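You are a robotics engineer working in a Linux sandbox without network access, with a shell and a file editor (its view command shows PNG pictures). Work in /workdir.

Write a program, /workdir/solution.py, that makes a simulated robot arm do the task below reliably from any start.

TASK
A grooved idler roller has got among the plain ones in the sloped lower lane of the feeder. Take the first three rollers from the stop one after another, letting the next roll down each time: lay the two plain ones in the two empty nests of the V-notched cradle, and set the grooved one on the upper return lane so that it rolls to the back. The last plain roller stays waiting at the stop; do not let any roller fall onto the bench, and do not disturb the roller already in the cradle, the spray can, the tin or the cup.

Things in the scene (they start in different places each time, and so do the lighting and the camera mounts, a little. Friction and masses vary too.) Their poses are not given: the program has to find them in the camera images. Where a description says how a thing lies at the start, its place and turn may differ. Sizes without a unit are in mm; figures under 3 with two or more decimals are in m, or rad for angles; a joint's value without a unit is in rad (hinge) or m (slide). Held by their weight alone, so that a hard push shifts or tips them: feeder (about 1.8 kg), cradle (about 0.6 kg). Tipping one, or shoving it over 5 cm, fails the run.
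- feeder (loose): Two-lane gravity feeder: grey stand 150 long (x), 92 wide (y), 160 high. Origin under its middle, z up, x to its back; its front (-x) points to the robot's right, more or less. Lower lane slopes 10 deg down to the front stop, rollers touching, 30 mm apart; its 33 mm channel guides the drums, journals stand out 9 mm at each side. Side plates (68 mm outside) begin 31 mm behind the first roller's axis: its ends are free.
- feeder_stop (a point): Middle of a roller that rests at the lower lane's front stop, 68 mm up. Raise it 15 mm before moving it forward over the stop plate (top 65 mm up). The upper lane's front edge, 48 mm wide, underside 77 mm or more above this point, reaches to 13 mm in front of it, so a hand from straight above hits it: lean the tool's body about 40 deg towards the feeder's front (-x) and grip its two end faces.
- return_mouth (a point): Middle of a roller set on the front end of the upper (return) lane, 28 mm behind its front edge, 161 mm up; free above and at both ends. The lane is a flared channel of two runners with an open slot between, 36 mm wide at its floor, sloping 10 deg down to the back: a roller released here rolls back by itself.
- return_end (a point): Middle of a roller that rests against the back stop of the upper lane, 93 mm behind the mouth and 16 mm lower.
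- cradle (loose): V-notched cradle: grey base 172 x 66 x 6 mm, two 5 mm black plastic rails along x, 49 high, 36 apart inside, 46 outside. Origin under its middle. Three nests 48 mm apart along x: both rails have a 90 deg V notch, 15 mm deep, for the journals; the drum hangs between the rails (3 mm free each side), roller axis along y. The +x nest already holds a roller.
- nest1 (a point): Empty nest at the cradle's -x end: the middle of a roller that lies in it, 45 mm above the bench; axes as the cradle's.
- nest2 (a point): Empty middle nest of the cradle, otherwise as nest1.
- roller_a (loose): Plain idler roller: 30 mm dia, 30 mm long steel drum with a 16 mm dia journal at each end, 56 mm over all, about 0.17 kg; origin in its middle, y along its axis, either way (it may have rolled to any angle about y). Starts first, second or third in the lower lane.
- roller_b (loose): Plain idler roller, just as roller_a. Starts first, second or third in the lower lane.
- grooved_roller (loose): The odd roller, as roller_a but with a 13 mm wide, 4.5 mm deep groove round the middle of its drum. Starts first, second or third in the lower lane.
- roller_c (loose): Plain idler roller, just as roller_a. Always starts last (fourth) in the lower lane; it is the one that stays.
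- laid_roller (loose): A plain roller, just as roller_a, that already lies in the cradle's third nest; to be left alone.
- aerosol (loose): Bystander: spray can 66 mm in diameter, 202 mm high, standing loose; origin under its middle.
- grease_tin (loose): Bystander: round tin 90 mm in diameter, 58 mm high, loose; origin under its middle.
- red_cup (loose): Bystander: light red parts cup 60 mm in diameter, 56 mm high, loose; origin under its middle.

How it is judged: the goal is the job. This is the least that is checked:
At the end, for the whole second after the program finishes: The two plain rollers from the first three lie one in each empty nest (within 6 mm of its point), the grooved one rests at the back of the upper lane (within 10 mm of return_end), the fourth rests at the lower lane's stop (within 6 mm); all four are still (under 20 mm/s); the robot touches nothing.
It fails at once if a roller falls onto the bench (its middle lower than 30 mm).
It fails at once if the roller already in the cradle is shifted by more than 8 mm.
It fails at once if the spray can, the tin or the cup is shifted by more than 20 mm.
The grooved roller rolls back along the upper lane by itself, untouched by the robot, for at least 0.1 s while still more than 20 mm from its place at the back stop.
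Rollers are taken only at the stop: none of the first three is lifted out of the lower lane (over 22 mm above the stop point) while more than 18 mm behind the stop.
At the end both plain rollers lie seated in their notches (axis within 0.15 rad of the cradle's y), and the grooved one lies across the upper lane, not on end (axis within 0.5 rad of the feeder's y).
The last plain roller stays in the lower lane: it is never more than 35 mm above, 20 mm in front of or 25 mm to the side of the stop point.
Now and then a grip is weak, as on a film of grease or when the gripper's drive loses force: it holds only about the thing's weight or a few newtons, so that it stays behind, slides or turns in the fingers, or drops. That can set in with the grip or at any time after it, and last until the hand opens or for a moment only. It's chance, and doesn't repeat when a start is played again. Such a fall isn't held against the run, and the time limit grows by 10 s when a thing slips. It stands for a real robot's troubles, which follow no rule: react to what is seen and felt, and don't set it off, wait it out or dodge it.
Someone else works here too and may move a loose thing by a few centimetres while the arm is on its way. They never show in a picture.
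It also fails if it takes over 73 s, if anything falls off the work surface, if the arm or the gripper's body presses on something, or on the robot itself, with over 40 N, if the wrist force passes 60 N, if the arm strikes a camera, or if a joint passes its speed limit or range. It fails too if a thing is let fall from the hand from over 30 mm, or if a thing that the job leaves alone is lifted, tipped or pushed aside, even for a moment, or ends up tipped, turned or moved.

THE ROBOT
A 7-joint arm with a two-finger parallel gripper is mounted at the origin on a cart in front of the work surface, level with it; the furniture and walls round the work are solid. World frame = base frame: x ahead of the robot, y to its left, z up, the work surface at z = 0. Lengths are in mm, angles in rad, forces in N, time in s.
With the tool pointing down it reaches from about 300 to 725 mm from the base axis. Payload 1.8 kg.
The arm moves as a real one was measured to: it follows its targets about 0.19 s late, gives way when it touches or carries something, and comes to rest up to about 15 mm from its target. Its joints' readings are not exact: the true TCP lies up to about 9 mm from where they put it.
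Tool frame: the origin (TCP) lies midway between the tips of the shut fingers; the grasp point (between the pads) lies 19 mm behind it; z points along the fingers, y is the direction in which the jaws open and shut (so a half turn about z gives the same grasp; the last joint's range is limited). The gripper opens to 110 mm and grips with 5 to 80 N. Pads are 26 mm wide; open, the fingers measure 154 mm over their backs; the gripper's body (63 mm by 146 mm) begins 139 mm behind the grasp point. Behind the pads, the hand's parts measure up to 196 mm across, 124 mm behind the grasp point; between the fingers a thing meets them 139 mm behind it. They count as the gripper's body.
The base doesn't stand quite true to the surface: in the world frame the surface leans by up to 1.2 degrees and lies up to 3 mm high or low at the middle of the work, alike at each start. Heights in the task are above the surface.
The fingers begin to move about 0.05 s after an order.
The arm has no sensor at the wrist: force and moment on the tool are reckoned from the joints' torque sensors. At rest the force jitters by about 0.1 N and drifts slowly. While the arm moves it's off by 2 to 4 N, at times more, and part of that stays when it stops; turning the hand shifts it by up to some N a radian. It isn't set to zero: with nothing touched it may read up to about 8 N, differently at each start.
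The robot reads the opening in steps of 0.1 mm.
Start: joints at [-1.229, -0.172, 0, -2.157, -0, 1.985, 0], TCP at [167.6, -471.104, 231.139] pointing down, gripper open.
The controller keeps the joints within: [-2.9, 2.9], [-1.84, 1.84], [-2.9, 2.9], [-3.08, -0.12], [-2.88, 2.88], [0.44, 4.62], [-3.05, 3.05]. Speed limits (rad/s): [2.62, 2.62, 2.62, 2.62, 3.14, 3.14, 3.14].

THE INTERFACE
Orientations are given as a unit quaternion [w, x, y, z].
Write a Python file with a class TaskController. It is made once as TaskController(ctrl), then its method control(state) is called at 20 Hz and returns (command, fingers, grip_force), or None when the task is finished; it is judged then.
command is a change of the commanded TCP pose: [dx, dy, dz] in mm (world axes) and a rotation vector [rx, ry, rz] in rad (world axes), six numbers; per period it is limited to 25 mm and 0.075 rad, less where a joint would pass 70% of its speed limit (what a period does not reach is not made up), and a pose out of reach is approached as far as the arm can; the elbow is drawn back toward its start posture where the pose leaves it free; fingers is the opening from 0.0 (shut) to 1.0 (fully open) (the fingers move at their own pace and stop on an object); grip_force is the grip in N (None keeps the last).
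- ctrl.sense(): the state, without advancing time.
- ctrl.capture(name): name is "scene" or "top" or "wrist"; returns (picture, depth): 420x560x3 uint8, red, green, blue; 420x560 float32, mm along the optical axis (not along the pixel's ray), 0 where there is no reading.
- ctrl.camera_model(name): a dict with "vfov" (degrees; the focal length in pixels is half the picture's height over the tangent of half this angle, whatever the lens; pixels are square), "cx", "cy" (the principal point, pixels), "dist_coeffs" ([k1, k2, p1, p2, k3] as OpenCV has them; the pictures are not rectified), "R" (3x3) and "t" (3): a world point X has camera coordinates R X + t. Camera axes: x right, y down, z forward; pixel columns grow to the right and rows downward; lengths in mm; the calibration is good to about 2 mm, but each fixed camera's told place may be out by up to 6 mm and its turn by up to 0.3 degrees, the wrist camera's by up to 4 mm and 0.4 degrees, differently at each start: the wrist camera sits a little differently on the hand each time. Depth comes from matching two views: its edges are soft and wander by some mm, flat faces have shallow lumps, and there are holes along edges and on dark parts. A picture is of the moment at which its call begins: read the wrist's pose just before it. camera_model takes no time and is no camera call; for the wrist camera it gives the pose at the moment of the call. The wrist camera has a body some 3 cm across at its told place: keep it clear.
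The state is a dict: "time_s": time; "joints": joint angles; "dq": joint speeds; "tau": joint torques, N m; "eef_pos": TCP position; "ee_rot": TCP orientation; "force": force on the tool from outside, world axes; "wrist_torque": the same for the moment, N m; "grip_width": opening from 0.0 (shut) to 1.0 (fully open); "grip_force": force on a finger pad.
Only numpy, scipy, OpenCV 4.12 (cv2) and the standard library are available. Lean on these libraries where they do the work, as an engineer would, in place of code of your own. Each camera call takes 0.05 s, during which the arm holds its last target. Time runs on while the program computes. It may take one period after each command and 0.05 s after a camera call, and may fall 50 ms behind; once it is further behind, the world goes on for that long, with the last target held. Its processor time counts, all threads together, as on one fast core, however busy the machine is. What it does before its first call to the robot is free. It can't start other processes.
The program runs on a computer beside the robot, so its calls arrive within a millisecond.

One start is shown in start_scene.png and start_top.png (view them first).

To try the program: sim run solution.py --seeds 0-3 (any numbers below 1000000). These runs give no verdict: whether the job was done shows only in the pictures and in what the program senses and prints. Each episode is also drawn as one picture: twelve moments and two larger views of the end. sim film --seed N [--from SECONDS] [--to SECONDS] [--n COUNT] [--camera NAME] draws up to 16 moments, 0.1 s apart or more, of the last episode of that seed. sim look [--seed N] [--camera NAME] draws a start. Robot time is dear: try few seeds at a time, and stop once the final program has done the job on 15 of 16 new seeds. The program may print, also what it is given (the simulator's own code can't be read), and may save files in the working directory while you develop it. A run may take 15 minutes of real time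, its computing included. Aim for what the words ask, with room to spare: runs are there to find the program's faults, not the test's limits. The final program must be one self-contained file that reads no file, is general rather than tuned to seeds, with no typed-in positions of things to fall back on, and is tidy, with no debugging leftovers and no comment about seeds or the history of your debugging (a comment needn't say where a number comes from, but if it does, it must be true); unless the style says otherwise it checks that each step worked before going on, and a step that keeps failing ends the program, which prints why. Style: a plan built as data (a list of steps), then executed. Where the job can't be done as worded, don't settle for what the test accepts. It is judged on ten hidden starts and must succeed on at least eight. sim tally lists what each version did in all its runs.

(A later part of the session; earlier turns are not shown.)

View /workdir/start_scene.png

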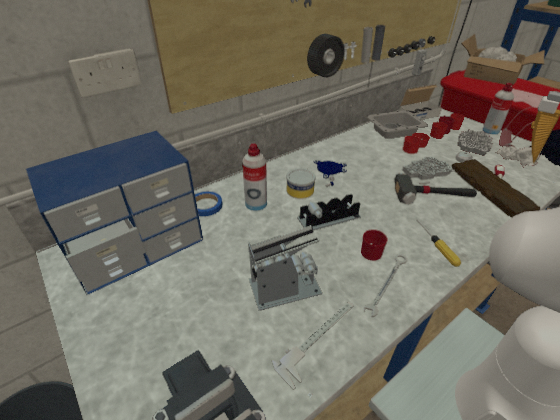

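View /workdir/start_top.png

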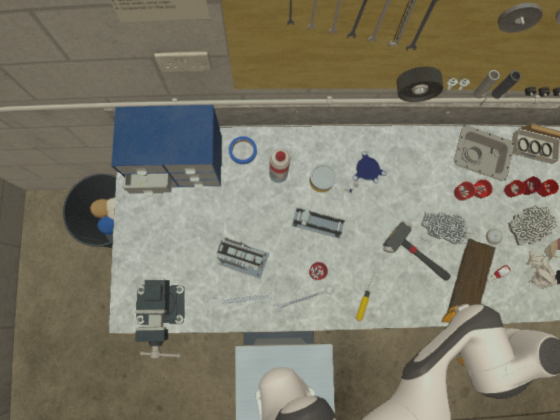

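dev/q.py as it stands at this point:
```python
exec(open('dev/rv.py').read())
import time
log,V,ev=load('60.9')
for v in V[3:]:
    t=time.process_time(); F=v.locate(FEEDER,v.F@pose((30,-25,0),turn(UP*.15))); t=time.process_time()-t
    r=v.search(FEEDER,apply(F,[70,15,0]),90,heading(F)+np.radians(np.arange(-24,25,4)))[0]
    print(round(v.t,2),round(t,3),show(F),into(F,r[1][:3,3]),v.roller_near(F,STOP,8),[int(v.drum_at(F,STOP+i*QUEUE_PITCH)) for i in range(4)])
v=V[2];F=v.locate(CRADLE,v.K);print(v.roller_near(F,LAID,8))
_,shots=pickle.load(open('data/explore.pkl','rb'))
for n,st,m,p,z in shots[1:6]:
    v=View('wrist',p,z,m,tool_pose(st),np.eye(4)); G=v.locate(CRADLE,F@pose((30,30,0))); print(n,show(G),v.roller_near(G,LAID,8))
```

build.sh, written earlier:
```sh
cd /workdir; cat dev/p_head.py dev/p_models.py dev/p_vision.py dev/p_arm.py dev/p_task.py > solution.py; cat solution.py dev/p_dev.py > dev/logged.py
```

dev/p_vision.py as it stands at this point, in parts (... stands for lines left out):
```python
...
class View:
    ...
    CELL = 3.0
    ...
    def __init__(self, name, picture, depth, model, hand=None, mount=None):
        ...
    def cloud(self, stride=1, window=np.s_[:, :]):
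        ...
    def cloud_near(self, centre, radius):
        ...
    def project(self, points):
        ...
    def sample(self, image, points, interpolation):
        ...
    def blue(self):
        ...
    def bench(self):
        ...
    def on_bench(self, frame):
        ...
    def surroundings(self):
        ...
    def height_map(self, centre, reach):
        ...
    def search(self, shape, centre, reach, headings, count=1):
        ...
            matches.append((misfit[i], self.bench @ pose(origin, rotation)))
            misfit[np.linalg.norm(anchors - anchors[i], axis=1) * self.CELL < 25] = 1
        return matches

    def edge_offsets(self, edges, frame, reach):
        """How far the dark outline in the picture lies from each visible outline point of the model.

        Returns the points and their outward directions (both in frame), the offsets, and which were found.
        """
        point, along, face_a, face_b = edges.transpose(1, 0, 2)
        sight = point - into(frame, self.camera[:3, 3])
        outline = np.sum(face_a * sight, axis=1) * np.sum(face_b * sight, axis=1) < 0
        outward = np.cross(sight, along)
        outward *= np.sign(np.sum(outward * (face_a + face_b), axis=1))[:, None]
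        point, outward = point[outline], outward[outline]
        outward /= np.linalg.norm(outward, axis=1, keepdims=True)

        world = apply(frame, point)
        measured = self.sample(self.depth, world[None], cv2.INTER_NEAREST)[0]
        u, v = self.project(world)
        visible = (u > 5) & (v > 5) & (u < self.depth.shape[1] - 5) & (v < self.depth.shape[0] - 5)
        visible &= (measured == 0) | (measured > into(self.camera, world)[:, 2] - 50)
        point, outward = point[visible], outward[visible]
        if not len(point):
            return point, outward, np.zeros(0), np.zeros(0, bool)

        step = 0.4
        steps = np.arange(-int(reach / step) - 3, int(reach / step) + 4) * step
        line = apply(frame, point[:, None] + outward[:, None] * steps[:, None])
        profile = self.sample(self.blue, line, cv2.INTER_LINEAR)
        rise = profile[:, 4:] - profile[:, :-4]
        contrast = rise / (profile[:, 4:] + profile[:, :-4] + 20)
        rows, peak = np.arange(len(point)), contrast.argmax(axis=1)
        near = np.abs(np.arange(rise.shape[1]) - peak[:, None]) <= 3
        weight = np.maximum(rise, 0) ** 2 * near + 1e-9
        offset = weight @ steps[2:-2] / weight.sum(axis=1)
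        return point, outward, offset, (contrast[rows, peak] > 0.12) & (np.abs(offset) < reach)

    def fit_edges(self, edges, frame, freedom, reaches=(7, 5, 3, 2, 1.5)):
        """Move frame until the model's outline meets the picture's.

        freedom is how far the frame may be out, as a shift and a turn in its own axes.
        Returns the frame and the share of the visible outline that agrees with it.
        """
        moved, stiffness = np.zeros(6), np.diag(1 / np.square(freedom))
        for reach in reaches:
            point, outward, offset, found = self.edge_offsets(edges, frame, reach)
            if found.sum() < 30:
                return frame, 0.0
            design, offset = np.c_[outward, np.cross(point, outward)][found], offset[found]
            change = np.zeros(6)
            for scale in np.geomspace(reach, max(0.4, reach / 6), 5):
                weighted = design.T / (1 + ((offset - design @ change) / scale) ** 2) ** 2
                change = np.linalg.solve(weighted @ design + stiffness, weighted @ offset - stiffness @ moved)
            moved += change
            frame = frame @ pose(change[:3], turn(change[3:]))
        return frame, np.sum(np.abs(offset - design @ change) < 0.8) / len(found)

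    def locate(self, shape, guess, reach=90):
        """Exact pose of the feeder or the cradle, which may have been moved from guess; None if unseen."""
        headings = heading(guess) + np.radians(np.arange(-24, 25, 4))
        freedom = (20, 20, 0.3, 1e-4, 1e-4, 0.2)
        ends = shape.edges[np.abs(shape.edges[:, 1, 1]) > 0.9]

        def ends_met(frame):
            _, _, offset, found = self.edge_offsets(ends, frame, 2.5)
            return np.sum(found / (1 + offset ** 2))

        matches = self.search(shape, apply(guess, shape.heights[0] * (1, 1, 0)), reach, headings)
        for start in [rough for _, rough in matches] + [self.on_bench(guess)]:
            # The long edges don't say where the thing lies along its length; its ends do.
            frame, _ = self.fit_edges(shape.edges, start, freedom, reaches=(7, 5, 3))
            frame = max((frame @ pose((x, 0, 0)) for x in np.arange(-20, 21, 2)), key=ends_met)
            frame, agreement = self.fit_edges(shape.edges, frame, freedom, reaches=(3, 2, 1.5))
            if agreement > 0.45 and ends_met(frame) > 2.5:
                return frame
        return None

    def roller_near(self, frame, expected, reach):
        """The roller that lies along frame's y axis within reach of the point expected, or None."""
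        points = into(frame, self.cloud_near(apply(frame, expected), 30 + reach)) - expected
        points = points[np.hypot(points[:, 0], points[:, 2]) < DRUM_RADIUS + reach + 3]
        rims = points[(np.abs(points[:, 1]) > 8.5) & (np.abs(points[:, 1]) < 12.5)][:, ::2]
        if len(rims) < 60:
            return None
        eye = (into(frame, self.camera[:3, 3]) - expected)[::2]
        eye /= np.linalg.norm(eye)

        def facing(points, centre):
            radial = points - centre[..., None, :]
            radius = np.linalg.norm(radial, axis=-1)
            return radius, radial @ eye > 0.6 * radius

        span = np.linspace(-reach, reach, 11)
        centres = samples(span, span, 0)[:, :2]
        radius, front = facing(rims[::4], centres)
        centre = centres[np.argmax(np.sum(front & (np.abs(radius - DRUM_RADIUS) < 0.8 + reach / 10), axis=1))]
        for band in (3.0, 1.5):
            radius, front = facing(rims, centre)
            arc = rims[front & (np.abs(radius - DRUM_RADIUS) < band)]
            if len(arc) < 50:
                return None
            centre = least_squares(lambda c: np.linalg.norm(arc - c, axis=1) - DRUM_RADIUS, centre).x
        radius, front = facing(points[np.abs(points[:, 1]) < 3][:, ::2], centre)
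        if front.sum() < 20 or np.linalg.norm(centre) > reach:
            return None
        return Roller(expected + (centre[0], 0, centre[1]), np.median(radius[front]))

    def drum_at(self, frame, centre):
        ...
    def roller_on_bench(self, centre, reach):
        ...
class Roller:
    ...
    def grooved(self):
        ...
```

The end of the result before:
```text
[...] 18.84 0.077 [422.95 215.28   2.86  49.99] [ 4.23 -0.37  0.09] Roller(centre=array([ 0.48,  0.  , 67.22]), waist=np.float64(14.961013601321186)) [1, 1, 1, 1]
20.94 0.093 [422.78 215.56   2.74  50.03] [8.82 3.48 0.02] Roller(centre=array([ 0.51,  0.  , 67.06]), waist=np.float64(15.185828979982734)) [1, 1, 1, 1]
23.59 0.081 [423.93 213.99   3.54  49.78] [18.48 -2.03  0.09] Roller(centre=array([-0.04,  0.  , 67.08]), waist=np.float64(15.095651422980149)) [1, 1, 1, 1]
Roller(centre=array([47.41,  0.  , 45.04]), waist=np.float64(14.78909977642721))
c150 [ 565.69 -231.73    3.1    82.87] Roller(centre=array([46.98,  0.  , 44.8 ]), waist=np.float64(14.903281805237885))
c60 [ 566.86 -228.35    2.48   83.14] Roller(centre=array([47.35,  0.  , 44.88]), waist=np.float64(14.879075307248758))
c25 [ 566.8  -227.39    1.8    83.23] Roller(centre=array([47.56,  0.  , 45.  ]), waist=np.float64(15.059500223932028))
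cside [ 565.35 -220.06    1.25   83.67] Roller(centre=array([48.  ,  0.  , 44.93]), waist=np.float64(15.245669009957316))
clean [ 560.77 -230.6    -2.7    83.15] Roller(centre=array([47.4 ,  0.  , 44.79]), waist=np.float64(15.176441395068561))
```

```bash
cd /workdir; sed -i 's/np.arange(-20, 21, 2)), key=ends_met/np.arange(-27, 28, 3)), key=ends_met/' dev/p_vision.py; sh dev/build.sh; sim run dev/logged.py --seeds 0-1
```

```text
seed 0: ran (49.31 s, 0.11 s of it while the program computed)
  peaks (forces smoothed over 0.04 s; joint_speed as a share of its limit): {'wrist_N': 3.03, 'joint_speed': 0.36}
  printed:
    29.0 s, grip_at_stop 2: poor grip: 50.3 mm wide, 40 N
    35.3 s, grip_at_stop 2: poor grip: 50.3 mm wide, 40 N
    41.7 s, grip_at_stop 2: poor grip: 50.3 mm wide, 40 N
    48.0 s, grip_at_stop 2: poor grip: 50.3 mm wide, 40 N
    Giving up, because grip_at_stop keeps failing: poor grip: 50.3 mm wide, 40 N
    id 60.9 access 31.0 0 grooved [] looks 24 | calib@0.0 surve@0.1 inspe@0.3 grip_@3.4 lift_@10.4 ident@13.0 set_d@13.1 check@20.6 grip_@20.8 grip_@29.0 grip_@35.4 grip_@41.7
seed 1: ran (64.38 s, 0.17 s of it while the program computed)
  peaks (forces smoothed over 0.04 s; joint_speed as a share of its limit): {'wrist_N': 4.28, 'joint_speed': 0.26}
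  printed:
    27.8 s, grip_at_stop 2: no roller at the stop
    46.1 s, grip_at_stop 3: no roller at the stop
    Done: two plain rollers are in the cradle and the grooved one is on the return lane.
    id 51.6 access 31.0 0 grooved [1] looks 44 | calib@0.0 surve@0.1 inspe@0.3 grip_@3.0 lift_@9.1 ident@11.7 set_d@11.8 check@22.9 grip_@23.1 grip_@27.9 lift_@33.0 ident@35.4 set_d@35.5 check@41.5 grip_@41.8 grip_@46.2 lift_@52.1 ident@54.5 set_d@54.5 check@60.9 check@61.1
seed 0 drawn, picture: /workdir/pics/film_24_0.png
seed 1 drawn, picture: /workdir/pics/film_24_1.png
2 run
```

```bash
cd /workdir; cat > dev/q.py <<'E'
exec(open('dev/rv.py').read())
import sys
log,V,ev=load(sys.argv[1]); t0,t1=map(float,sys.argv[2:4]); V=[v for v in V[2:] if t0<=v.t<=t1]; sheet(V,n=8,sc=.85)
for v in V:
    F=v.locate(FEEDER,v.F); K=v.locate(CRADLE,v.K); h=v.roller_near(v.hand,v.held,14)
    print(round(v.t,2),v.step,end=' ')
    if F is not None: r=v.roller_near(F,STOP,8); print('F',show(F),'grip pt',into(F,apply(v.hand,v.held)),r and (r.centre,round(r.waist,1)),end=' ')
    if K is not None: print('K',show(K),'grip pt',into(K,apply(v.hand,v.held)),end=' ')
    print('held',h and (h.centre,round(h.waist,1)))
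E
python3 dev/q.py 60.9 5 36; cp pics/a.png pics/b.png; python3 dev/q.py 51.6 0 48
```

View /workdir/pics/b.png

View /workdir/pics/a.png

```text
5.96 ('grip_at_stop', 1) F [423.42 214.06   3.31  49.76] grip pt [-45.15   3.42 132.85] (array([ 0.49,  0.  , 67.17]), np.float64(15.1)) held None
7.61 ('grip_at_stop', 1) F [424.18 215.75   3.63  49.9 ] grip pt [-14.48  -0.09  91.6 ] (array([ 0.34,  0.  , 67.21]), np.float64(15.0)) held None
9.71 ('grip_at_stop', 1) F [424.54 216.42   3.78  49.96] grip pt [ 1.5  -0.07 65.66] (array([ 0.23,  0.  , 67.2 ]), np.float64(15.1)) held (array([  1.69,   0.  , -19.98]), np.float64(15.1))
11.76 ('lift_out', 1) F [424.76 216.45   4.1   49.92] grip pt [-1.71 -0.94 90.91] None held (array([  0.36,   0.  , -18.92]), np.float64(14.9))
13.06 ('identify', 1) F [424.   214.96   3.92  49.83] grip pt [-54.38   1.01 114.06] (array([ 0.86,  0.  , 67.4 ]), np.float64(10.3)) held (array([ -0.02,   0.  , -18.89]), np.float64(15.2))
16.71 ('set_down', 1) K [ 567.81 -225.98    0.77   83.04] grip pt [ -6.67  -2.64 103.51] held (array([  0.06,   0.  , -18.7 ]), np.float64(15.2))
17.91 ('set_down', 1) K [ 568.46 -224.55    0.52   83.12] grip pt [-1.22 -0.35 64.08] held (array([  0.17,   0.  , -18.69]), np.float64(15.1))
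19.31 ('set_down', 1) K [ 568.65 -223.93    0.41   83.16] grip pt [-0.32 -0.02 45.27] held (array([  0.15,   0.  , -18.8 ]), np.float64(15.2))
20.81 ('check_placed', 1) K [ 567.96 -226.06    0.8    83.05] grip pt [ -0.47   1.34 108.18] held None
23.41 ('grip_at_stop', 2) F [423.78 213.91   3.62  49.73] grip pt [-46.94   4.11 138.73] (array([ 1.06,  0.  , 67.36]), np.float64(10.5)) held None
25.06 ('grip_at_stop', 2) F [424.4  215.94   3.97  49.92] grip pt [-17.2   -1.91  90.68] (array([ 0.11,  0.  , 67.07]), np.float64(10.6)) held None
27.16 ('grip_at_stop', 2) F [424.59 216.54   3.84  49.97] grip pt [-1.1  -1.13 65.23] (array([ 0.27,  0.  , 67.11]), np.float64(10.7)) held (array([  2.27,   0.  , -19.64]), np.float64(10.7))
29.81 ('grip_at_stop', 2) F [424.2  214.15   3.84  49.78] grip pt [-40.18  -1.76 144.16] (array([ 0.48,  0.  , 67.03]), np.float64(10.6)) held None
31.41 ('grip_at_stop', 2) F [424.62 216.22   4.13  49.92] grip pt [-18.68  -2.8   89.8 ] (array([ 0.28,  0.  , 67.04]), np.float64(10.7)) held None
33.51 ('grip_at_stop', 2) F [424.65 216.59   3.85  49.96] grip pt [-0.55 -1.43 65.51] (array([ 0.21,  0.  , 67.29]), np.float64(10.6)) held (array([  1.95,   0.  , -19.92]), np.float64(10.5))
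3.05 ('inspect_cradle', 0) K [ 596.37 -148.69    1.93   66.69] grip pt [  6.05  10.53 182.93] held None
4.75 ('grip_at_stop', 1) F [583.8  120.16  -1.35  97.54] grip pt [-23.78  -1.24 119.7 ] (array([ 0.53,  0.  , 66.92]), np.float64(10.5)) held None
5.75 ('grip_at_stop', 1) F [583.52 119.33  -1.82  97.49] grip pt [-49.6   -0.08 130.64] (array([ 0.39,  0.  , 66.76]), np.float64(10.9)) held None
7.05 ('grip_at_stop', 1) F [584.01 120.95  -1.15  97.58] grip pt [-20.3    0.91  89.87] (array([ 0.75,  0.  , 67.05]), np.float64(10.5)) held None
8.45 ('grip_at_stop', 1) F [584.31 122.03  -0.72  97.64] grip pt [ 0.51  0.6  65.96] (array([ 0.68,  0.  , 67.02]), np.float64(10.3)) held (array([  2.76,   0.  , -18.76]), np.float64(10.3))
10.4 ('lift_out', 1) F [584.03 120.91  -0.78  97.59] grip pt [-1.   -1.83 90.  ] None held (array([  4.45,   0.  , -18.05]), np.float64(10.3))
11.75 ('identify', 1) F [583.28 119.63  -1.88  97.54] grip pt [-53.59  -0.56 111.65] (array([ 1.59,  0.  , 67.23]), np.float64(15.0)) held (array([  4.32,   0.  , -17.97]), np.float64(10.5))
13.5 ('set_down', 1) F [585.41 119.17   0.91  97.25] grip pt [ 20.56   0.67 200.05] (array([-0.41,  0.  , 66.7 ]), np.float64(15.1)) held (array([  4.42,   0.  , -17.89]), np.float64(10.5))
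14.85 ('set_down', 1) F [585.43 120.03   1.1   97.32] grip pt [ 22.93  -0.69 181.97] (array([ 0.61,  0.  , 67.25]), np.float64(15.0)) held (array([  4.39,   0.  , -17.95]), np.float64(10.4))
15.85 ('set_down', 1) F [585.26 119.82   0.82  97.34] grip pt [ 14.44   0.26 183.58] (array([-0.3,  0. , 67.4]), np.float64(14.8)) held (array([  4.4 ,   0.  , -17.94]), np.float64(10.2))
17.25 ('set_down', 1) F [583.55 133.41   0.51  97.29] grip pt [  0.37   0.18 161.03] None held (array([  4.35,   0.  , -17.87]), np.float64(10.4))
18.3 ('set_down', 1) F [585.4  120.     1.13  97.3 ] grip pt [ 28.57   0.5  184.45] (array([-0.09,  0.  , 67.23]), np.float64(15.0)) held (array([  4.31,   0.  , -17.98]), np.float64(10.4))
19.3 ('set_down', 1) F [585.16 119.08   0.87  97.25] grip pt [ 14.77  -0.36 207.02] (array([-0.92,  0.  , 66.88]), np.float64(14.9)) held (array([  4.35,   0.  , -17.94]), np.float64(10.5))
20.35 ('set_down', 1) F [585.17 119.93   0.76  97.32] grip pt [ 15.22   0.5  180.03] (array([-0.44,  0.  , 67.4 ]), np.float64(14.7)) held (array([  4.36,   0.  , -17.93]), np.float64(10.4))
21.75 ('set_down', 1) F [585.17 120.42   0.77  97.35] grip pt [ 14.53  -0.03 161.04] (array([ 0.22,  0.  , 67.43]), np.float64(14.7)) held (array([  4.45,   0.  , -17.9 ]), np.float64(10.4))
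23.1 ('check_placed', 1) F [584.77 118.75   0.27  97.29] grip pt [ -7.4   -0.9  201.91] (array([-0.03,  0.  , 67.46]), np.float64(15.2)) held None
25.05 ('grip_at_stop', 2) F [584.28 119.52  -0.64  97.43] grip pt [-38.35   1.65 136.32] (array([ 0.49,  0.  , 67.09]), np.float64(15.0)) held None
26.35 ('grip_at_stop', 2) F [584.72 121.44  -0.15  97.56] grip pt [-15.     1.05  94.  ] (array([ 0.2 ,  0.  , 67.02]), np.float64(14.8)) held None
27.75 ('grip_at_stop', 2) F [587.75 102.13   0.45  98.  ] grip pt [22.17  0.31 67.09] None held (array([  3.58,   0.  , -18.36]), np.float64(14.8))
29.05 ('grip_at_stop', 2) F [585.69 118.     0.02  97.24] grip pt [-62.02   0.9  189.13] (array([ 0.38,  0.  , 66.86]), np.float64(14.8)) held None
31.0 ('grip_at_stop', 2) F [586.11 122.37   0.96  97.5 ] grip pt [-12.8    2.    95.71] (array([-0.32,  0.  , 67.12]), np.float64(15.0)) held None
32.4 ('grip_at_stop', 2) F [586.19 123.76   1.23  97.55] grip pt [ 0.94  0.38 67.76] (array([-0.48,  0.  , 66.94]), np.float64(15.0)) held (array([  2.82,   0.  , -17.59]), np.float64(15.2))
34.15 ('lift_out', 2) F [586.18 123.06   1.33  97.48] grip pt [-1.93 -2.12 91.34] None held (array([  3.22,   0.  , -17.59]), np.float64(14.8))
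35.5 ('identify', 2) F [585.64 120.77   0.23  97.44] grip pt [-53.04  -1.19 112.68] (array([ 0.69,  0.  , 67.16]), np.float64(15.0)) held (array([  3.23,   0.  , -17.53]), np.float64(14.9))
37.65 ('set_down', 2) K [ 596.54 -145.17    1.39   66.93] grip pt [ -4.07  -1.1  106.52] held (array([  3.31,   0.  , -17.56]), np.float64(15.0))
38.85 ('set_down', 2) K [ 596.67 -143.83    1.04   67.  ] grip pt [-0.5  -1.23 64.52] held (array([  3.13,   0.  , -17.61]), np.float64(14.8))
40.25 ('set_down', 2) K [ 596.72 -143.28    0.9    67.06] grip pt [-0.83 -0.11 45.6 ] held (array([  3.28,   0.  , -17.57]), np.float64(14.9))
41.75 ('check_placed', 2) K [ 596.51 -145.44    1.39   66.91] grip pt [  2.16   1.18 108.23] held None
43.4 ('grip_at_stop', 3) F [584.57 119.59  -0.62  97.45] grip pt [-34.88  -1.44 136.93] (array([ 0.87,  0.  , 67.21]), np.float64(15.1)) held None
44.7 ('grip_at_stop', 3) F [584.84 121.46  -0.14  97.52] grip pt [-14.99   0.06  92.98] (array([ 0.38,  0.  , 67.13]), np.float64(15.0)) held None
46.1 ('grip_at_stop', 3) F [587.32 101.73   0.41  97.72] grip pt [21.71 -0.1  66.36] None held (array([  3.36,   0.  , -18.33]), np.float64(14.7))
47.4 ('grip_at_stop', 3) F [585.72 117.91   0.02  97.27] grip pt [-62.58   1.7  188.29] (array([ 0.82,  0.  , 66.8 ]), np.float64(15.1)) held None
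```

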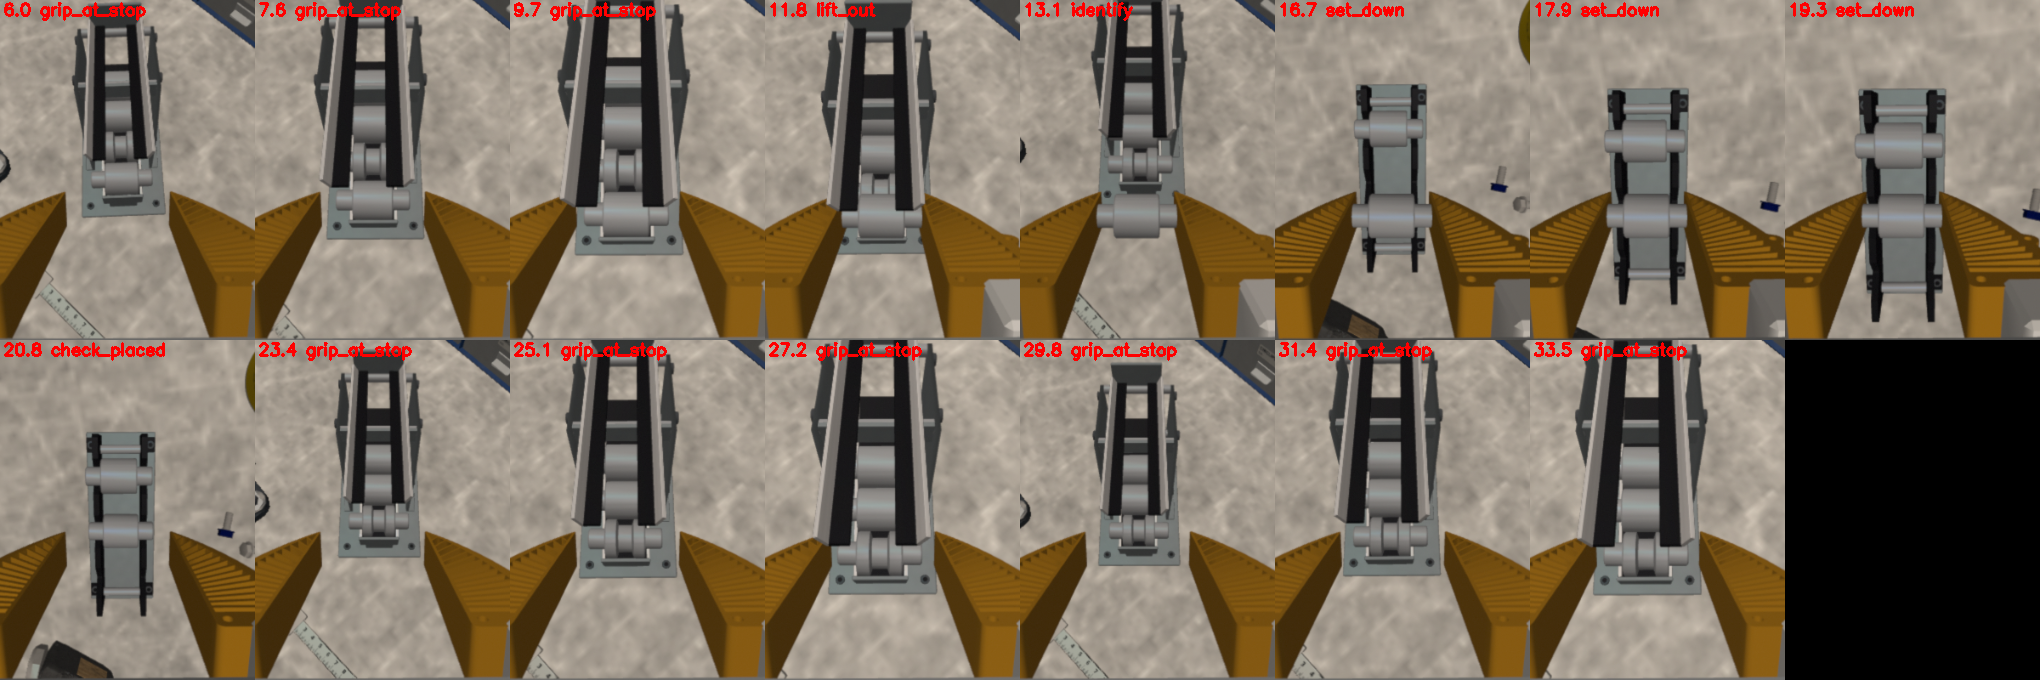

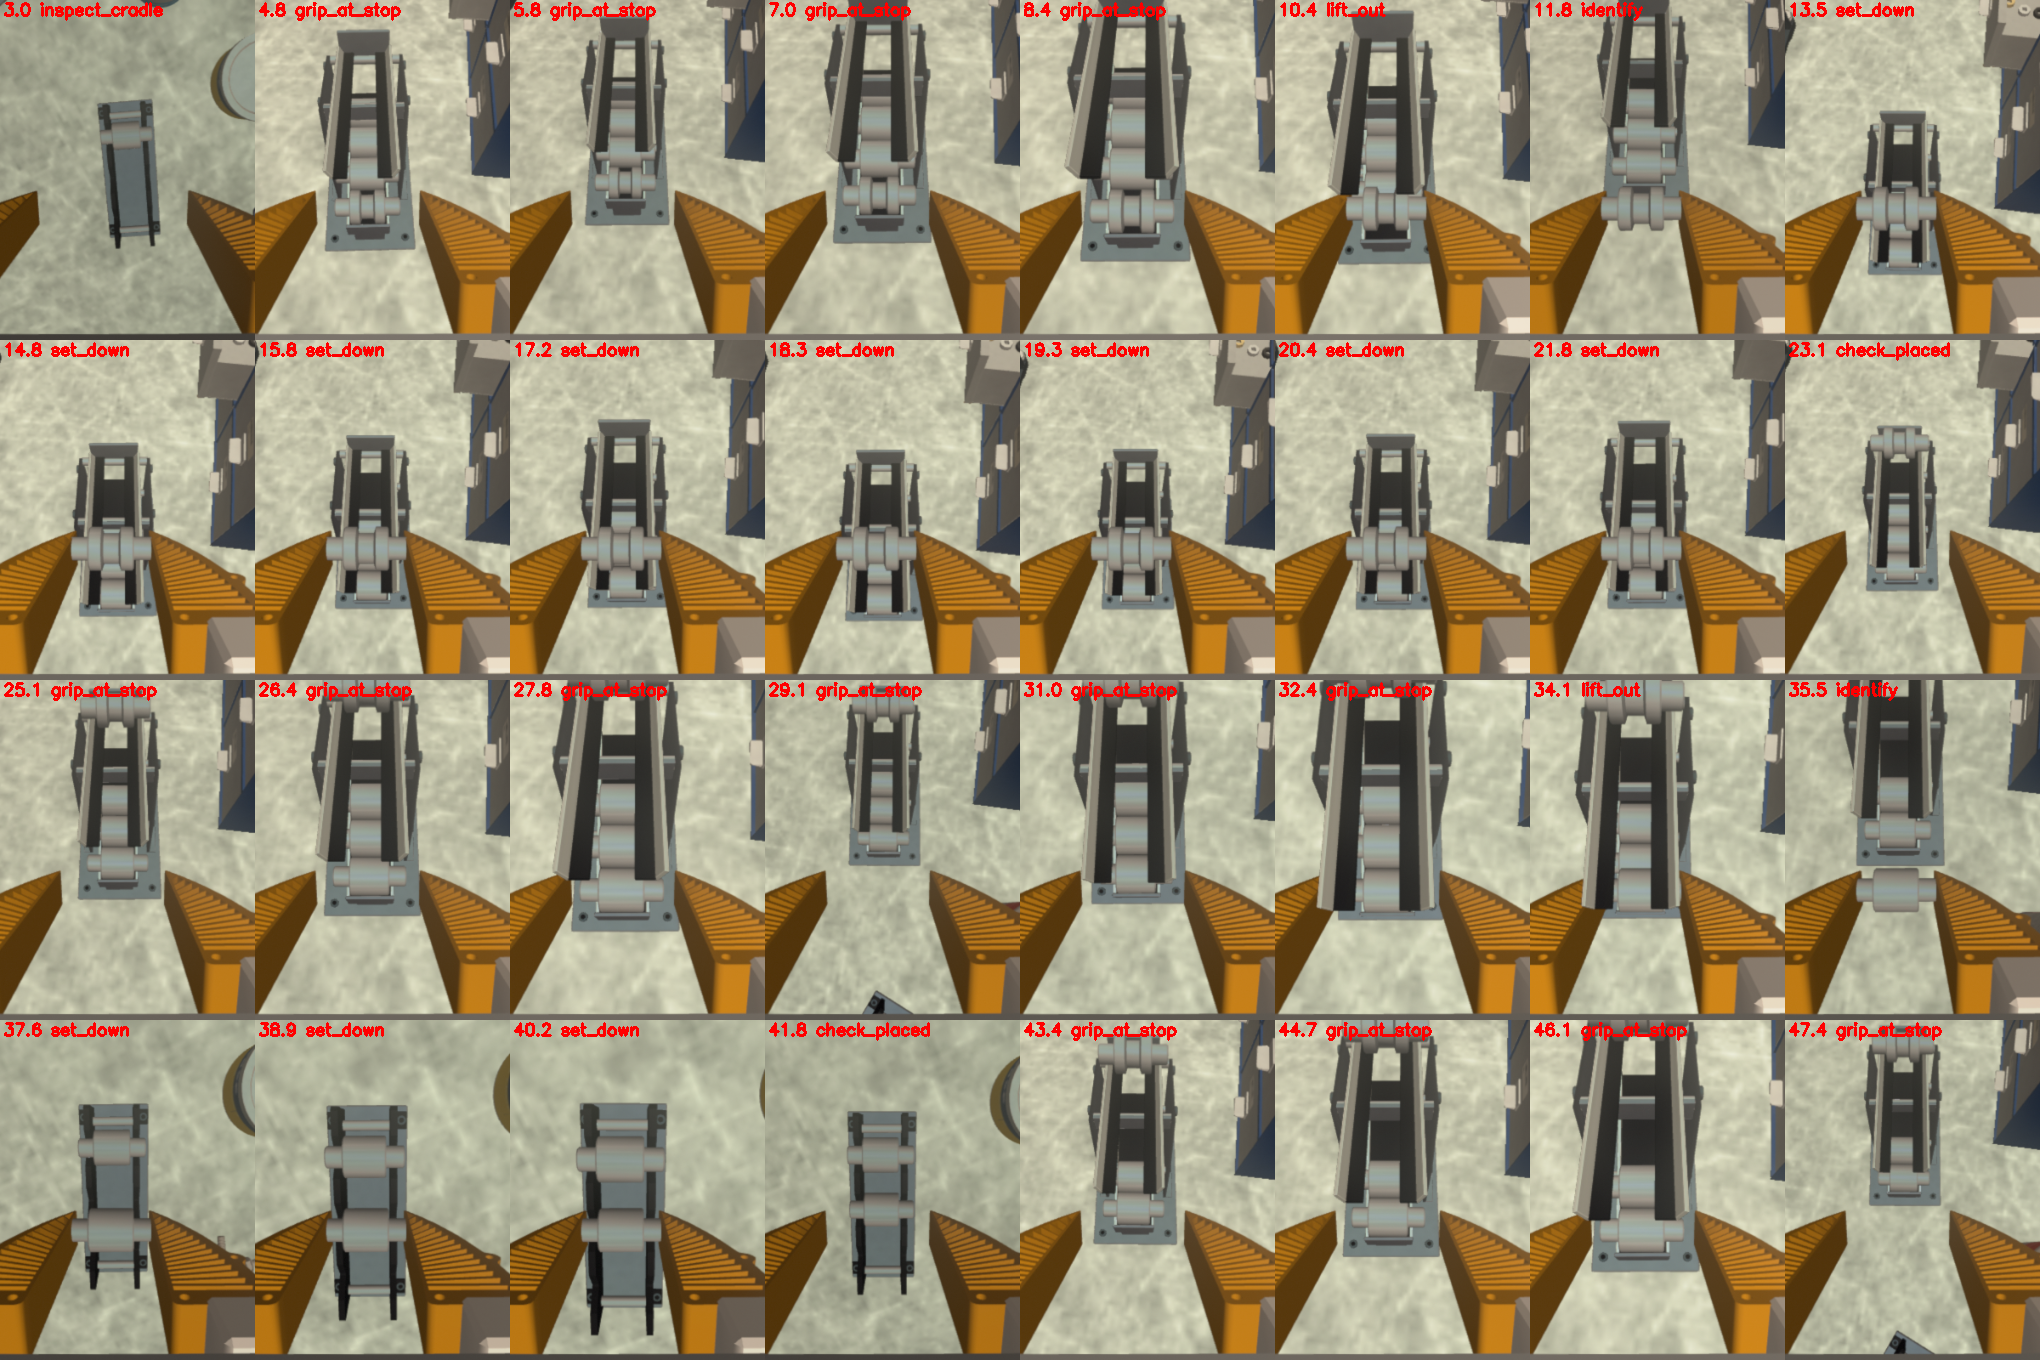

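```bash
cd /workdir; python3 - <<'E'
s=open('dev/p_vision.py').read()
a=s.index("        ends = shape.edges["); b=s.index("    def roller_near")
s=s[:a]+'''        ends = shape.edges[np.abs(shape.edges[:, 1, 1]) > 0.9]
        telling = np.concatenate([shape.edges[np.abs(shape.edges[:, 0, 0] - shape.edges[:, 0, 0].mean()) > 35], ends])

        def support(frame):
            _, _, offset, contrast = self.edge_offsets(telling, frame, 2.5)
            return np.sum(contrast / (1 + (offset / 2) ** 2))

        matches = self.search(shape, apply(guess, shape.heights[0] * (1, 1, 0)), reach, headings)
        for start in [rough for _, rough in matches] + [self.on_bench(guess)]:
            # The long edges hardly say where the thing lies along its length, so that is scanned.
            frame, _ = self.fit_edges(shape.edges, start, freedom, reaches=(7, 5, 3))
            frame = max((frame @ pose((x, 0, 0)) for x in np.arange(-27, 28, 3)), key=support)
            frame, agreement = self.fit_edges(shape.edges, frame, freedom, reaches=(3, 2, 1.5))
            if agreement > 0.45:
                return frame
        return None

'''+s[b:]
s=s.replace("return point, outward, np.zeros(0), np.zeros(0, bool)","return point, outward, np.zeros(0), np.zeros(0)")
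s=s.replace("""        return point, outward, offset, (contrast[rows, peak] > 0.12) & (np.abs(offset) < reach)""","""        contrast = contrast.max(axis=1)
        return point, outward, offset, contrast * ((contrast > 0.12) & (np.abs(offset) < reach))""")
s=s.replace("""        rows, peak = np.arange(len(point)), contrast.argmax(axis=1)
        near = np.abs(np.arange(rise.shape[1]) - peak[:, None]) <= 3""","""        near = np.abs(np.arange(rise.shape[1]) - contrast.argmax(axis=1)[:, None]) <= 3""")
s=s.replace("""        Returns the points and their outward directions (both in frame), the offsets, and which were found.""","""        Returns the points and their outward directions (both in frame), the offsets, and the
        outline's contrast there, which is 0 where none was found.""")
s=s.replace("""            point, outward, offset, found = self.edge_offsets(edges, frame, reach)
""","""            point, outward, offset, contrast = self.edge_offsets(edges, frame, reach)
            found = contrast > 0
""")
open('dev/p_vision.py','w').write(s)
E
sh dev/build.sh; cat > dev/t5.py <<'E'
exec(open('dev/rv.py').read())
import sys,time
rng=np.random.default_rng(0)
for i in sys.argv[1:]:
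  log,V,ev=load(i); out=[]
  print(i,'widths',[(round(st['grip_width']*110,1),round(st['grip_force'])) for (st,_,_,step,op,h),nx in zip(log,log[12:]) if h and step[0]=='identify'][::2])
  for v in V[2:]:
    dF=np.linalg.norm(into(v.F,v.hand[:3,3])[:2]); dK=np.linalg.norm(into(v.K,v.hand[:3,3])[:2])
    sh,G,pt=(FEEDER,v.F,STOP) if dF<dK else (CRADLE,v.K,LAID)
    R=[];t=time.process_time()
    for k in range(4):
        F=v.locate(sh,G@pose(np.r_[rng.uniform(-45,45,2),0]*(k>0),turn(UP*rng.uniform(-.25,.25)*(k>0)))); R.append(F)
    t=(time.process_time()-t)/4
    if any(F is None for F in R): print('  none',v.t,v.step,[F is None for F in R]); continue
    sp=np.ptp([F[:3,3] for F in R],axis=0).max(); F=R[0]
    ends=sh.edges[np.abs(sh.edges[:,1,1])>.9]; tel=np.concatenate([sh.edges[np.abs(sh.edges[:,0,0]-sh.edges[:,0,0].mean())>35],ends])
    def sup(f): _,_,o,c=v.edge_offsets(tel,f,2.5); return np.sum(c/(1+(o/2)**2))
    xs=np.arange(-27,28,3); S=np.array([sup(F@pose((x,0,0))) for x in xs]); margin=S[abs(xs)<1][0]/S[abs(xs)>5].max()
    r=v.roller_near(F,pt,8); out.append((sp,margin,t,v.fit_edges(sh.edges,F,(20,20,.3,1e-4,1e-4,.2),(1.5,))[1]))
    if sp>.7 or margin<1.05 or (r and abs(r.centre-pt).max()>1.8) or (not r and v.step[0]!='lift_out'): print('  ',round(v.t,1),v.step,'spread',round(sp,1),'margin',round(margin,2),r and r.centre-pt)
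  out=np.array(out); print('  n',len(out),'min',out.min(0),'med',np.median(out,0),'max',out.max(0))
E
OMP_NUM_THREADS=1 python3 dev/t5.py 60.9 51.6
```

```text
60.9 widths [(53.0, 40)]
  n 22 min [0.   1.13 0.07 0.78] med [0.   1.3  0.08 0.97] max [0.16 1.52 0.11 0.99]
51.6 widths [(53.0, 40), (53.0, 40), (53.0, 40)]
   10.4 ('lift_out', 1) spread 0.9 margin 1.2 None
  n 42 min [0.   1.14 0.07 0.64] med [0.   1.33 0.09 0.76] max [0.92 1.66 0.13 0.99]
```

```bash
cd /workdir; cat > dev/q2.py <<'E'
exec(open('dev/rv.py').read())
import sys
log,V,ev=load(sys.argv[1]); t0,t1=map(float,sys.argv[2:4])
for st,ref,e,step,op,h in log:
    if t0<st['time_s']<t1: print(round(st['time_s'],2),step[0][:5],round(op,1),round(st['grip_width']*110,1),round(st['grip_force'],1),'pos',st['eef_pos'],'e',e[:3]@ref[:3,:3],st['force'])
E
python3 dev/q2.py 60.9 9.9 10.5;python3 dev/q2.py 60.9 27.3 28; sim film --seed 0 --from 27.4 --to 27.9 --n 4 --camera wrist
```

```text
9.91 grip_ 57.7 69.1 0.0 pos [431.12 223.78  54.47] e [-2.41 -0.02 -1.35] [-5.39 -6.57 -6.44]
9.96 grip_ 53.1 64.7 0.0 pos [431.22 223.83  54.68] e [-2.6  -0.07 -1.23] [-5.4  -6.93 -6.39]
10.01 grip_ 48.6 60.3 0.0 pos [431.25 223.82  54.75] e [-2.65 -0.1  -1.17] [-5.63 -6.98 -6.55]
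10.06 grip_ 44.0 55.7 0.6 pos [431.19 223.8   54.77] e [-2.61 -0.06 -1.13] [-5.87 -6.01 -6.19]
10.11 grip_ 44.0 53.0 40.0 pos [431.15 223.72  54.76] e [-2.53 -0.08 -1.09] [-4.75 -5.28 -7.25]
10.16 grip_ 44.0 53.0 40.0 pos [431.17 223.67  54.78] e [-2.52 -0.13 -1.06] [-3.87 -4.8  -7.69]
10.21 grip_ 44.0 53.0 40.0 pos [431.18 223.65  54.83] e [-2.54 -0.15 -1.02] [-3.79 -4.84 -8.37]
10.26 grip_ 44.0 53.0 40.0 pos [431.19 223.64  54.86] e [-2.55 -0.17 -0.98] [-3.62 -4.94 -8.35]
10.31 grip_ 44.0 53.0 40.0 pos [431.17 223.64  54.89] e [-2.56 -0.15 -0.96] [-3.33 -5.18 -8.25]
10.36 lift_ 44.0 53.0 40.0 pos [431.15 223.65  54.89] e [-2.56 -0.13 -0.95] [-3.41 -5.17 -7.76]
10.41 lift_ 44.0 53.0 40.0 pos [431.22 223.52  54.89] e [-2.51 -0.26 -0.93] [-3.83 -3.76 -7.98]
10.46 lift_ 44.0 53.0 40.0 pos [431.25 223.51  54.95] e [-2.55 -0.29 -0.88] [-3.78 -3.61 -8.55]
27.31 grip_ 62.3 73.1 0.0 pos [431.38 222.73  54.07] e [-1.53 -0.87 -1.53] [-4.71 -5.31 -8.83]
27.36 grip_ 57.7 69.1 0.0 pos [431.5  222.84  54.36] e [-1.81 -0.89 -1.37] [-4.76 -5.32 -8.78]
27.41 grip_ 53.1 64.7 0.0 pos [431.61 222.85  54.53] e [-1.97 -0.96 -1.26] [-4.49 -5.01 -8.32]
27.46 grip_ 48.6 60.3 0.0 pos [431.71 222.8   54.64] e [-2.05 -1.07 -1.18] [-4.68 -5.04 -8.33]
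27.51 grip_ 44.0 55.7 0.2 pos [431.62 222.9   54.65] e [-2.07 -0.94 -1.18] [-4.64 -4.42 -8.08]
27.56 grip_ 44.0 53.0 40.0 pos [431.58 222.9   54.66] e [-2.05 -0.91 -1.17] [-4.21 -4.64 -8.59]
27.61 grip_ 44.0 53.0 40.0 pos [431.59 222.87  54.65] e [-2.03 -0.94 -1.16] [-4.33 -4.29 -8.45]
27.66 grip_ 44.0 53.0 40.0 pos [431.56 222.88  54.63] e [-2.01 -0.91 -1.17] [-4.09 -4.24 -8.48]
27.71 grip_ 44.0 51.7 36.4 pos [431.57 222.87  54.64] e [-2.01 -0.92 -1.16] [-4.46 -4.34 -8.14]
27.76 grip_ 44.0 50.3 40.0 pos [431.53 222.85  54.65] e [-1.99 -0.9  -1.13] [-4.   -4.16 -8.87]
27.81 grip_ 76.0 50.3 40.0 pos [431.51 222.85  54.68] e [-1.99 -0.88 -1.11] [-3.78 -4.17 -8.84]
27.86 grip_ 76.0 50.3 40.0 pos [431.5  222.84  54.68] e [-1.98 -0.88 -1.1 ] [-3.71 -4.1  -9.04]
27.91 grip_ 76.0 59.4 0.0 pos [431.41 222.81  54.66] e [-1.9  -0.83 -1.07] [-4.62 -4.71 -7.93]
27.96 grip_ 76.0 70.1 0.0 pos [431.1  222.58  54.53] e [-1.51 -0.75 -0.99] [-5.23 -5.03 -7.88]
picture: /workdir/pics/part_0_0.png
```

View /workdir/pics/part_0_0.png

```bash
cd /workdir; python3 dev/q2.py 60.9 33.8 34.2;python3 dev/q2.py 60.9 40.1 40.6; python3 dev/q2.py 60.9 20.8 27.3 | cut -d' ' -f1,6- | awk 'NR%2'
```

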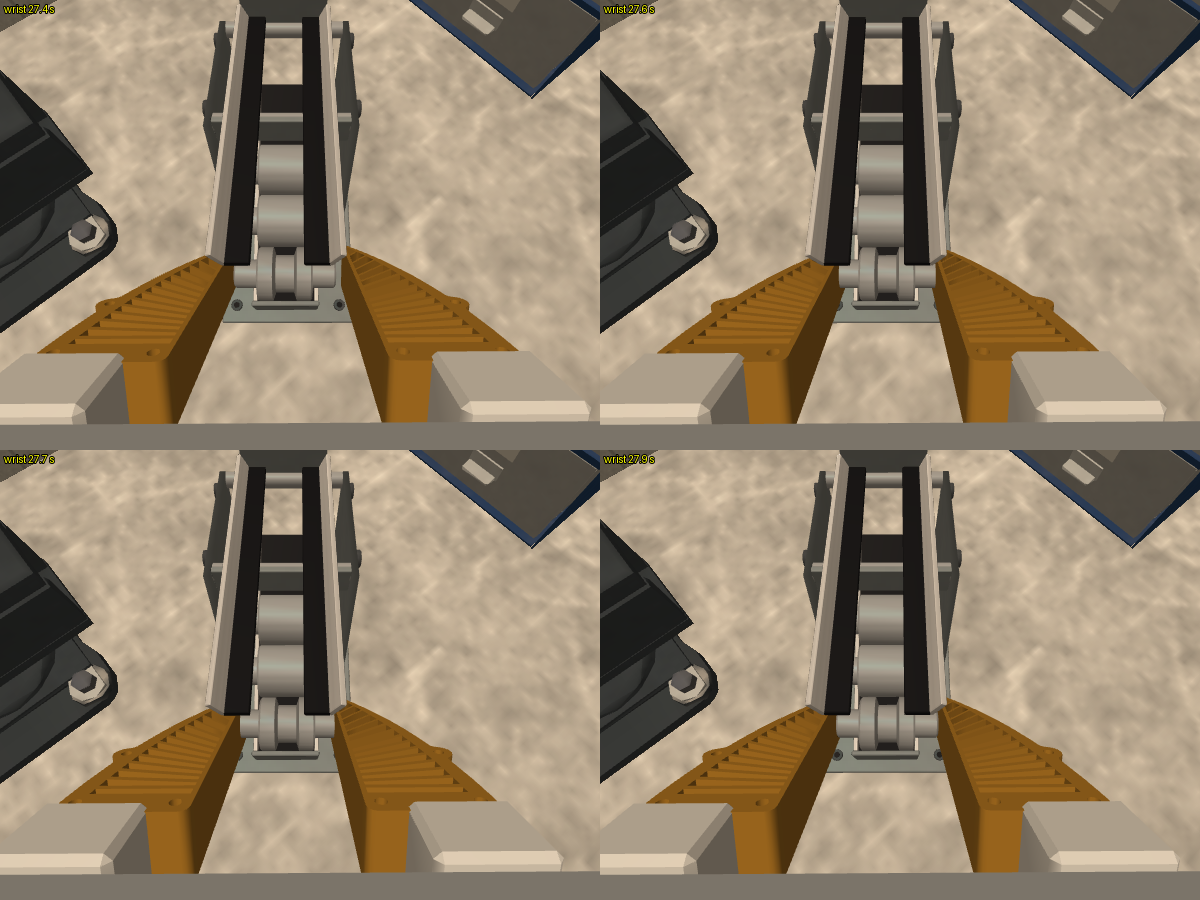

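```text
33.81 grip_ 48.6 60.3 0.0 pos [432.16 222.97  54.59] e [-1.9  -1.32 -1.32] [-5.76 -4.43 -7.41]
33.86 grip_ 44.0 55.7 0.5 pos [432.11 223.03  54.64] e [-1.93 -1.24 -1.28] [-6.45 -3.93 -7.26]
33.91 grip_ 44.0 51.5 32.9 pos [432.   223.14  54.67] e [-1.96 -1.08 -1.27] [-5.17 -4.99 -7.43]
33.96 grip_ 44.0 50.3 40.0 pos [431.95 223.12  54.66] e [-1.92 -1.06 -1.26] [-5.06 -4.93 -7.68]
34.01 grip_ 44.0 50.3 40.0 pos [431.92 223.18  54.67] e [-1.95 -1.   -1.26] [-5.   -4.98 -7.73]
34.06 grip_ 44.0 50.3 40.0 pos [431.87 223.21  54.68] e [-1.95 -0.94 -1.25] [-4.73 -4.83 -7.65]
34.11 grip_ 44.0 50.3 40.0 pos [431.75 223.28  54.67] e [-1.92 -0.8  -1.24] [-4.93 -4.53 -7.65]
34.16 grip_ 76.0 50.3 40.0 pos [431.61 223.41  54.69] e [-1.94 -0.61 -1.22] [-4.5  -4.58 -7.53]
40.11 grip_ 53.1 64.7 0.0 pos [431.6  223.39  54.29] e [-1.71 -0.65 -1.71] [-5.21 -3.38 -7.43]
40.16 grip_ 48.6 60.3 0.0 pos [431.56 223.33  54.29] e [-1.65 -0.66 -1.67] [-5.14 -3.35 -7.5 ]
40.21 grip_ 44.0 55.7 0.6 pos [431.48 223.21  54.26] e [-1.51 -0.67 -1.63] [-5.52 -3.13 -7.17]
40.26 grip_ 44.0 51.5 32.9 pos [431.44 223.2   54.31] e [-1.51 -0.65 -1.57] [-4.23 -3.36 -8.24]
40.31 grip_ 44.0 50.3 40.0 pos [431.42 223.2   54.3 ] e [-1.49 -0.64 -1.56] [-4.35 -3.07 -8.12]
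40.36 grip_ 44.0 50.3 40.0 pos [431.43 223.19  54.3 ] e [-1.5  -0.65 -1.56] [-4.21 -2.9  -8.09]
40.41 grip_ 44.0 50.3 40.0 pos [431.43 223.17  54.31] e [-1.49 -0.66 -1.55] [-4.37 -2.65 -8.05]
40.46 grip_ 44.0 50.3 40.0 pos [431.41 223.14  54.32] e [-1.47 -0.66 -1.52] [-4.24 -2.31 -8.12]
40.51 grip_ 76.0 50.3 40.0 pos [431.39 223.13  54.34] e [-1.45 -0.66 -1.49] [-4.28 -2.21 -8.4 ]
40.56 grip_ 76.0 50.3 40.0 pos [431.38 223.12  54.37] e [-1.46 -0.65 -1.46] [-3.64 -2.11 -8.67]
20.81 pos [ 567.08 -225.44   90.19] e [1.88 1.62 2.83] [-4.07 -8.36 -3.34]
20.96 pos [ 563.12 -226.11   83.64] e [ 2.98  5.45 -3.74] [-3.28 -8.34 -4.32]
21.06 pos [ 563.39 -225.48   81.98] e [ 2.67  4.94 -5.37] [-4.86 -8.88 -4.38]
21.16 pos [ 565.82 -222.04   82.95] e [ 1.    0.56 -4.58] [-3.53 -9.47 -4.22]
21.26 pos [ 565.79 -214.35   84.06] e [-0.61 -6.   -4.21] [-2.12 -9.32 -4.29]
21.36 pos [ 559.28 -202.33   84.79] e [ -0.87 -11.73  -4.77] [-1.74 -9.57 -2.84]
21.46 pos [ 546.1  -186.88   85.91] e [ -0.35 -13.9   -5.18] [-3.34 -8.22 -6.39]
21.56 pos [ 529.34 -168.68   88.31] e [ -0.04 -11.95  -4.38] [-2.42 -9.7  -7.73]
21.66 pos [ 512.59 -148.     91.91] e [-0.02 -7.57 -2.43] [-3.81 -7.61 -6.53]
21.76 pos [ 498.22 -125.06   95.85] e [-0.72 -3.12 -0.34] [-3.07 -7.67 -4.86]
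21.86 pos [ 486.43 -100.88   99.12] e [-2.14  0.14  0.79] [ -4.55 -10.05  -5.83]
21.96 pos [476.28 -76.93 101.26] e [-3.33  2.01  0.69] [-5.05 -6.89 -7.07]
22.06 pos [466.87 -54.19 102.52] e [-3.39  2.83 -0.12] [-4.32 -8.04 -5.61]
22.16 pos [457.77 -32.7  103.46] e [-2.31  2.86 -0.94] [-4.47 -8.41 -6.2 ]
22.26 pos [448.91 -11.71 104.7 ] e [-0.96  2.38 -1.33] [-4.67 -8.03 -6.27]
22.36 pos [440.24   9.6  106.48] e [-0.16  1.81 -1.29] [-4.65 -6.25 -5.1 ]
22.46 pos [431.61  31.66 108.72] e [-0.2   1.52 -1.03] [-4.14 -7.23 -5.96]
22.56 pos [422.83  54.28 111.16] e [-0.71  1.67 -0.75] [-3.66 -8.49 -7.45]
22.66 pos [413.75  77.09 113.54] e [-1.17  2.21 -0.54] [-4.69 -7.48 -6.46]
22.76 pos [404.85  99.58 115.83] e [-1.16  2.8  -0.22] [-5.11 -5.43 -5.5 ]
22.86 pos [397.72 121.49 118.32] e [-0.5   3.15  0.68] [-5.06 -5.58 -7.27]
22.96 pos [394.11 142.65 121.38] e [0.72 3.17 2.58] [-5.04 -6.92 -6.99]
23.06 pos [393.54 162.32 123.93] e [2.43 3.52 4.38] [-5.48 -5.98 -7.68]
23.16 pos [394.41 178.   126.67] e [2.72 4.38 6.08] [-5.6  -3.74 -8.1 ]
23.26 pos [394.99 186.35 127.71] e [2.92 5.05 6.54] [-6.26 -3.58 -6.73]
23.36 pos [395.9  188.32 126.88] e [3.43 4.39 5.63] [-5.6  -4.54 -7.4 ]
23.51 pos [398.21 187.96 125.15] e [3.48 2.26 3.63] [-5.67 -4.17 -6.56]
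23.61 pos [399.48 188.15 124.4 ] e [3.04 1.4  2.51] [-5.39 -5.72 -7.46]
23.71 pos [400.48 188.71 123.9 ] e [2.37 1.   1.96] [-6.2  -5.95 -6.86]
23.81 pos [402.09 189.21 123.28] e [1.42 0.12 2.73] [-5.79 -5.52 -6.8 ]
23.91 pos [404.19 190.64 121.39] e [ 0.17 -0.52  4.53] [-5.84 -4.94 -7.2 ]
24.01 pos [406.19 193.39 117.32] e [-0.82 -0.2   6.23] [-5.43 -5.47 -7.27]
24.11 pos [408.01 196.92 111.03] e [-1.1   0.78  6.71] [-5.09 -5.11 -6.5 ]
24.21 pos [410.07 200.58 103.33] e [-0.88  1.64  5.94] [-4.5 -5.  -6.5]
24.31 pos [412.57 203.85  95.09] e [-0.36  1.93  4.32] [-5.34 -5.98 -6.25]
24.41 pos [415.1  206.24  87.18] e [0.59 1.61 1.77] [-5.65 -5.41 -6.  ]
24.51 pos [417.28 207.52  80.85] e [ 1.71  0.79 -1.53] [-6.17 -3.31 -6.91]
24.61 pos [418.97 207.96  77.1 ] e [ 2.38 -0.19 -4.38] [-5.08 -2.87 -6.52]
24.71 pos [419.96 207.81  76.32] e [ 2.33 -1.05 -5.18] [-7.05 -3.66 -6.16]
24.81 pos [420.21 207.8   76.63] e [ 2.04 -1.24 -5.  ] [-6.86 -3.14 -6.16]
24.91 pos [420.38 207.99  77.06] e [ 1.6  -1.25 -4.75] [-7.19 -3.54 -6.42]
25.01 pos [420.7  208.31  77.85] e [ 0.81 -1.28 -4.31] [-6.27 -4.38 -6.98]
25.16 pos [421.26 209.3   79.58] e [-1.03 -1.07 -3.4 ] [-5.62 -4.37 -7.98]
25.26 pos [421.5  210.1   80.69] e [-2.26 -0.74 -2.83] [-5.9  -4.72 -8.29]
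25.36 pos [420.99 210.45  80.85] e [-2.28 -0.13 -2.42] [-5.49 -4.59 -8.33]
25.46 pos [421.31 210.22  81.02] e [-2.37 -0.55 -1.15] [-5.14 -4.57 -7.99]
25.56 pos [421.38 210.43  81.  ] e [-2.48 -0.53  1.36] [-5.55 -4.93 -6.95]
25.66 pos [420.3  211.09  79.22] e [-1.31  0.63  3.84] [-4.71 -4.81 -6.33]
25.76 pos [419.57 212.38  76.01] e [0.01 1.93 5.24] [-5.13 -4.95 -4.93]
25.86 pos [420.27 214.28  72.09] e [0.5  2.53 5.39] [-6.33 -4.37 -6.18]
25.96 pos [422.28 216.52  67.8 ] e [0.24 2.34 4.64] [-4.68 -6.01 -5.72]
26.06 pos [424.84 218.72  63.22] e [-0.16  1.71  3.33] [-5.23 -4.75 -5.21]
26.16 pos [427.17 220.43  58.66] e [-0.13  0.95  1.55] [-4.94 -6.11 -7.19]
26.26 pos [428.82 221.35  54.69] e [ 0.46  0.22 -0.58] [-5.62 -5.25 -7.54]
26.36 pos [429.77 221.65  52.08] e [ 1.1  -0.33 -2.43] [-5.65 -5.35 -7.91]
26.46 pos [430.12 221.58  51.25] e [ 1.38 -0.65 -3.08] [-6.64 -5.82 -7.27]
26.56 pos [430.21 221.4   51.27] e [ 1.43 -0.83 -3.02] [-6.51 -5.38 -6.9 ]
26.66 pos [430.33 221.21  51.28] e [ 1.49 -1.04 -2.97] [-6.68 -5.62 -6.98]
26.76 pos [430.45 220.95  51.27] e [ 1.6  -1.3  -2.91] [-6.39 -5.99 -7.41]
26.86 pos [430.55 220.83  51.31] e [ 1.6  -1.46 -2.86] [-6.49 -6.12 -7.28]
26.96 pos [430.62 220.95  51.54] e [ 1.37 -1.44 -2.74] [-6.54 -5.81 -7.5 ]
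27.06 pos [430.74 221.41  52.07] e [ 0.72 -1.23 -2.51] [-5.79 -5.7  -8.09]
27.16 pos [430.95 222.01  52.87] e [-0.19 -1.   -2.14] [-5.2  -5.49 -7.9 ]
```

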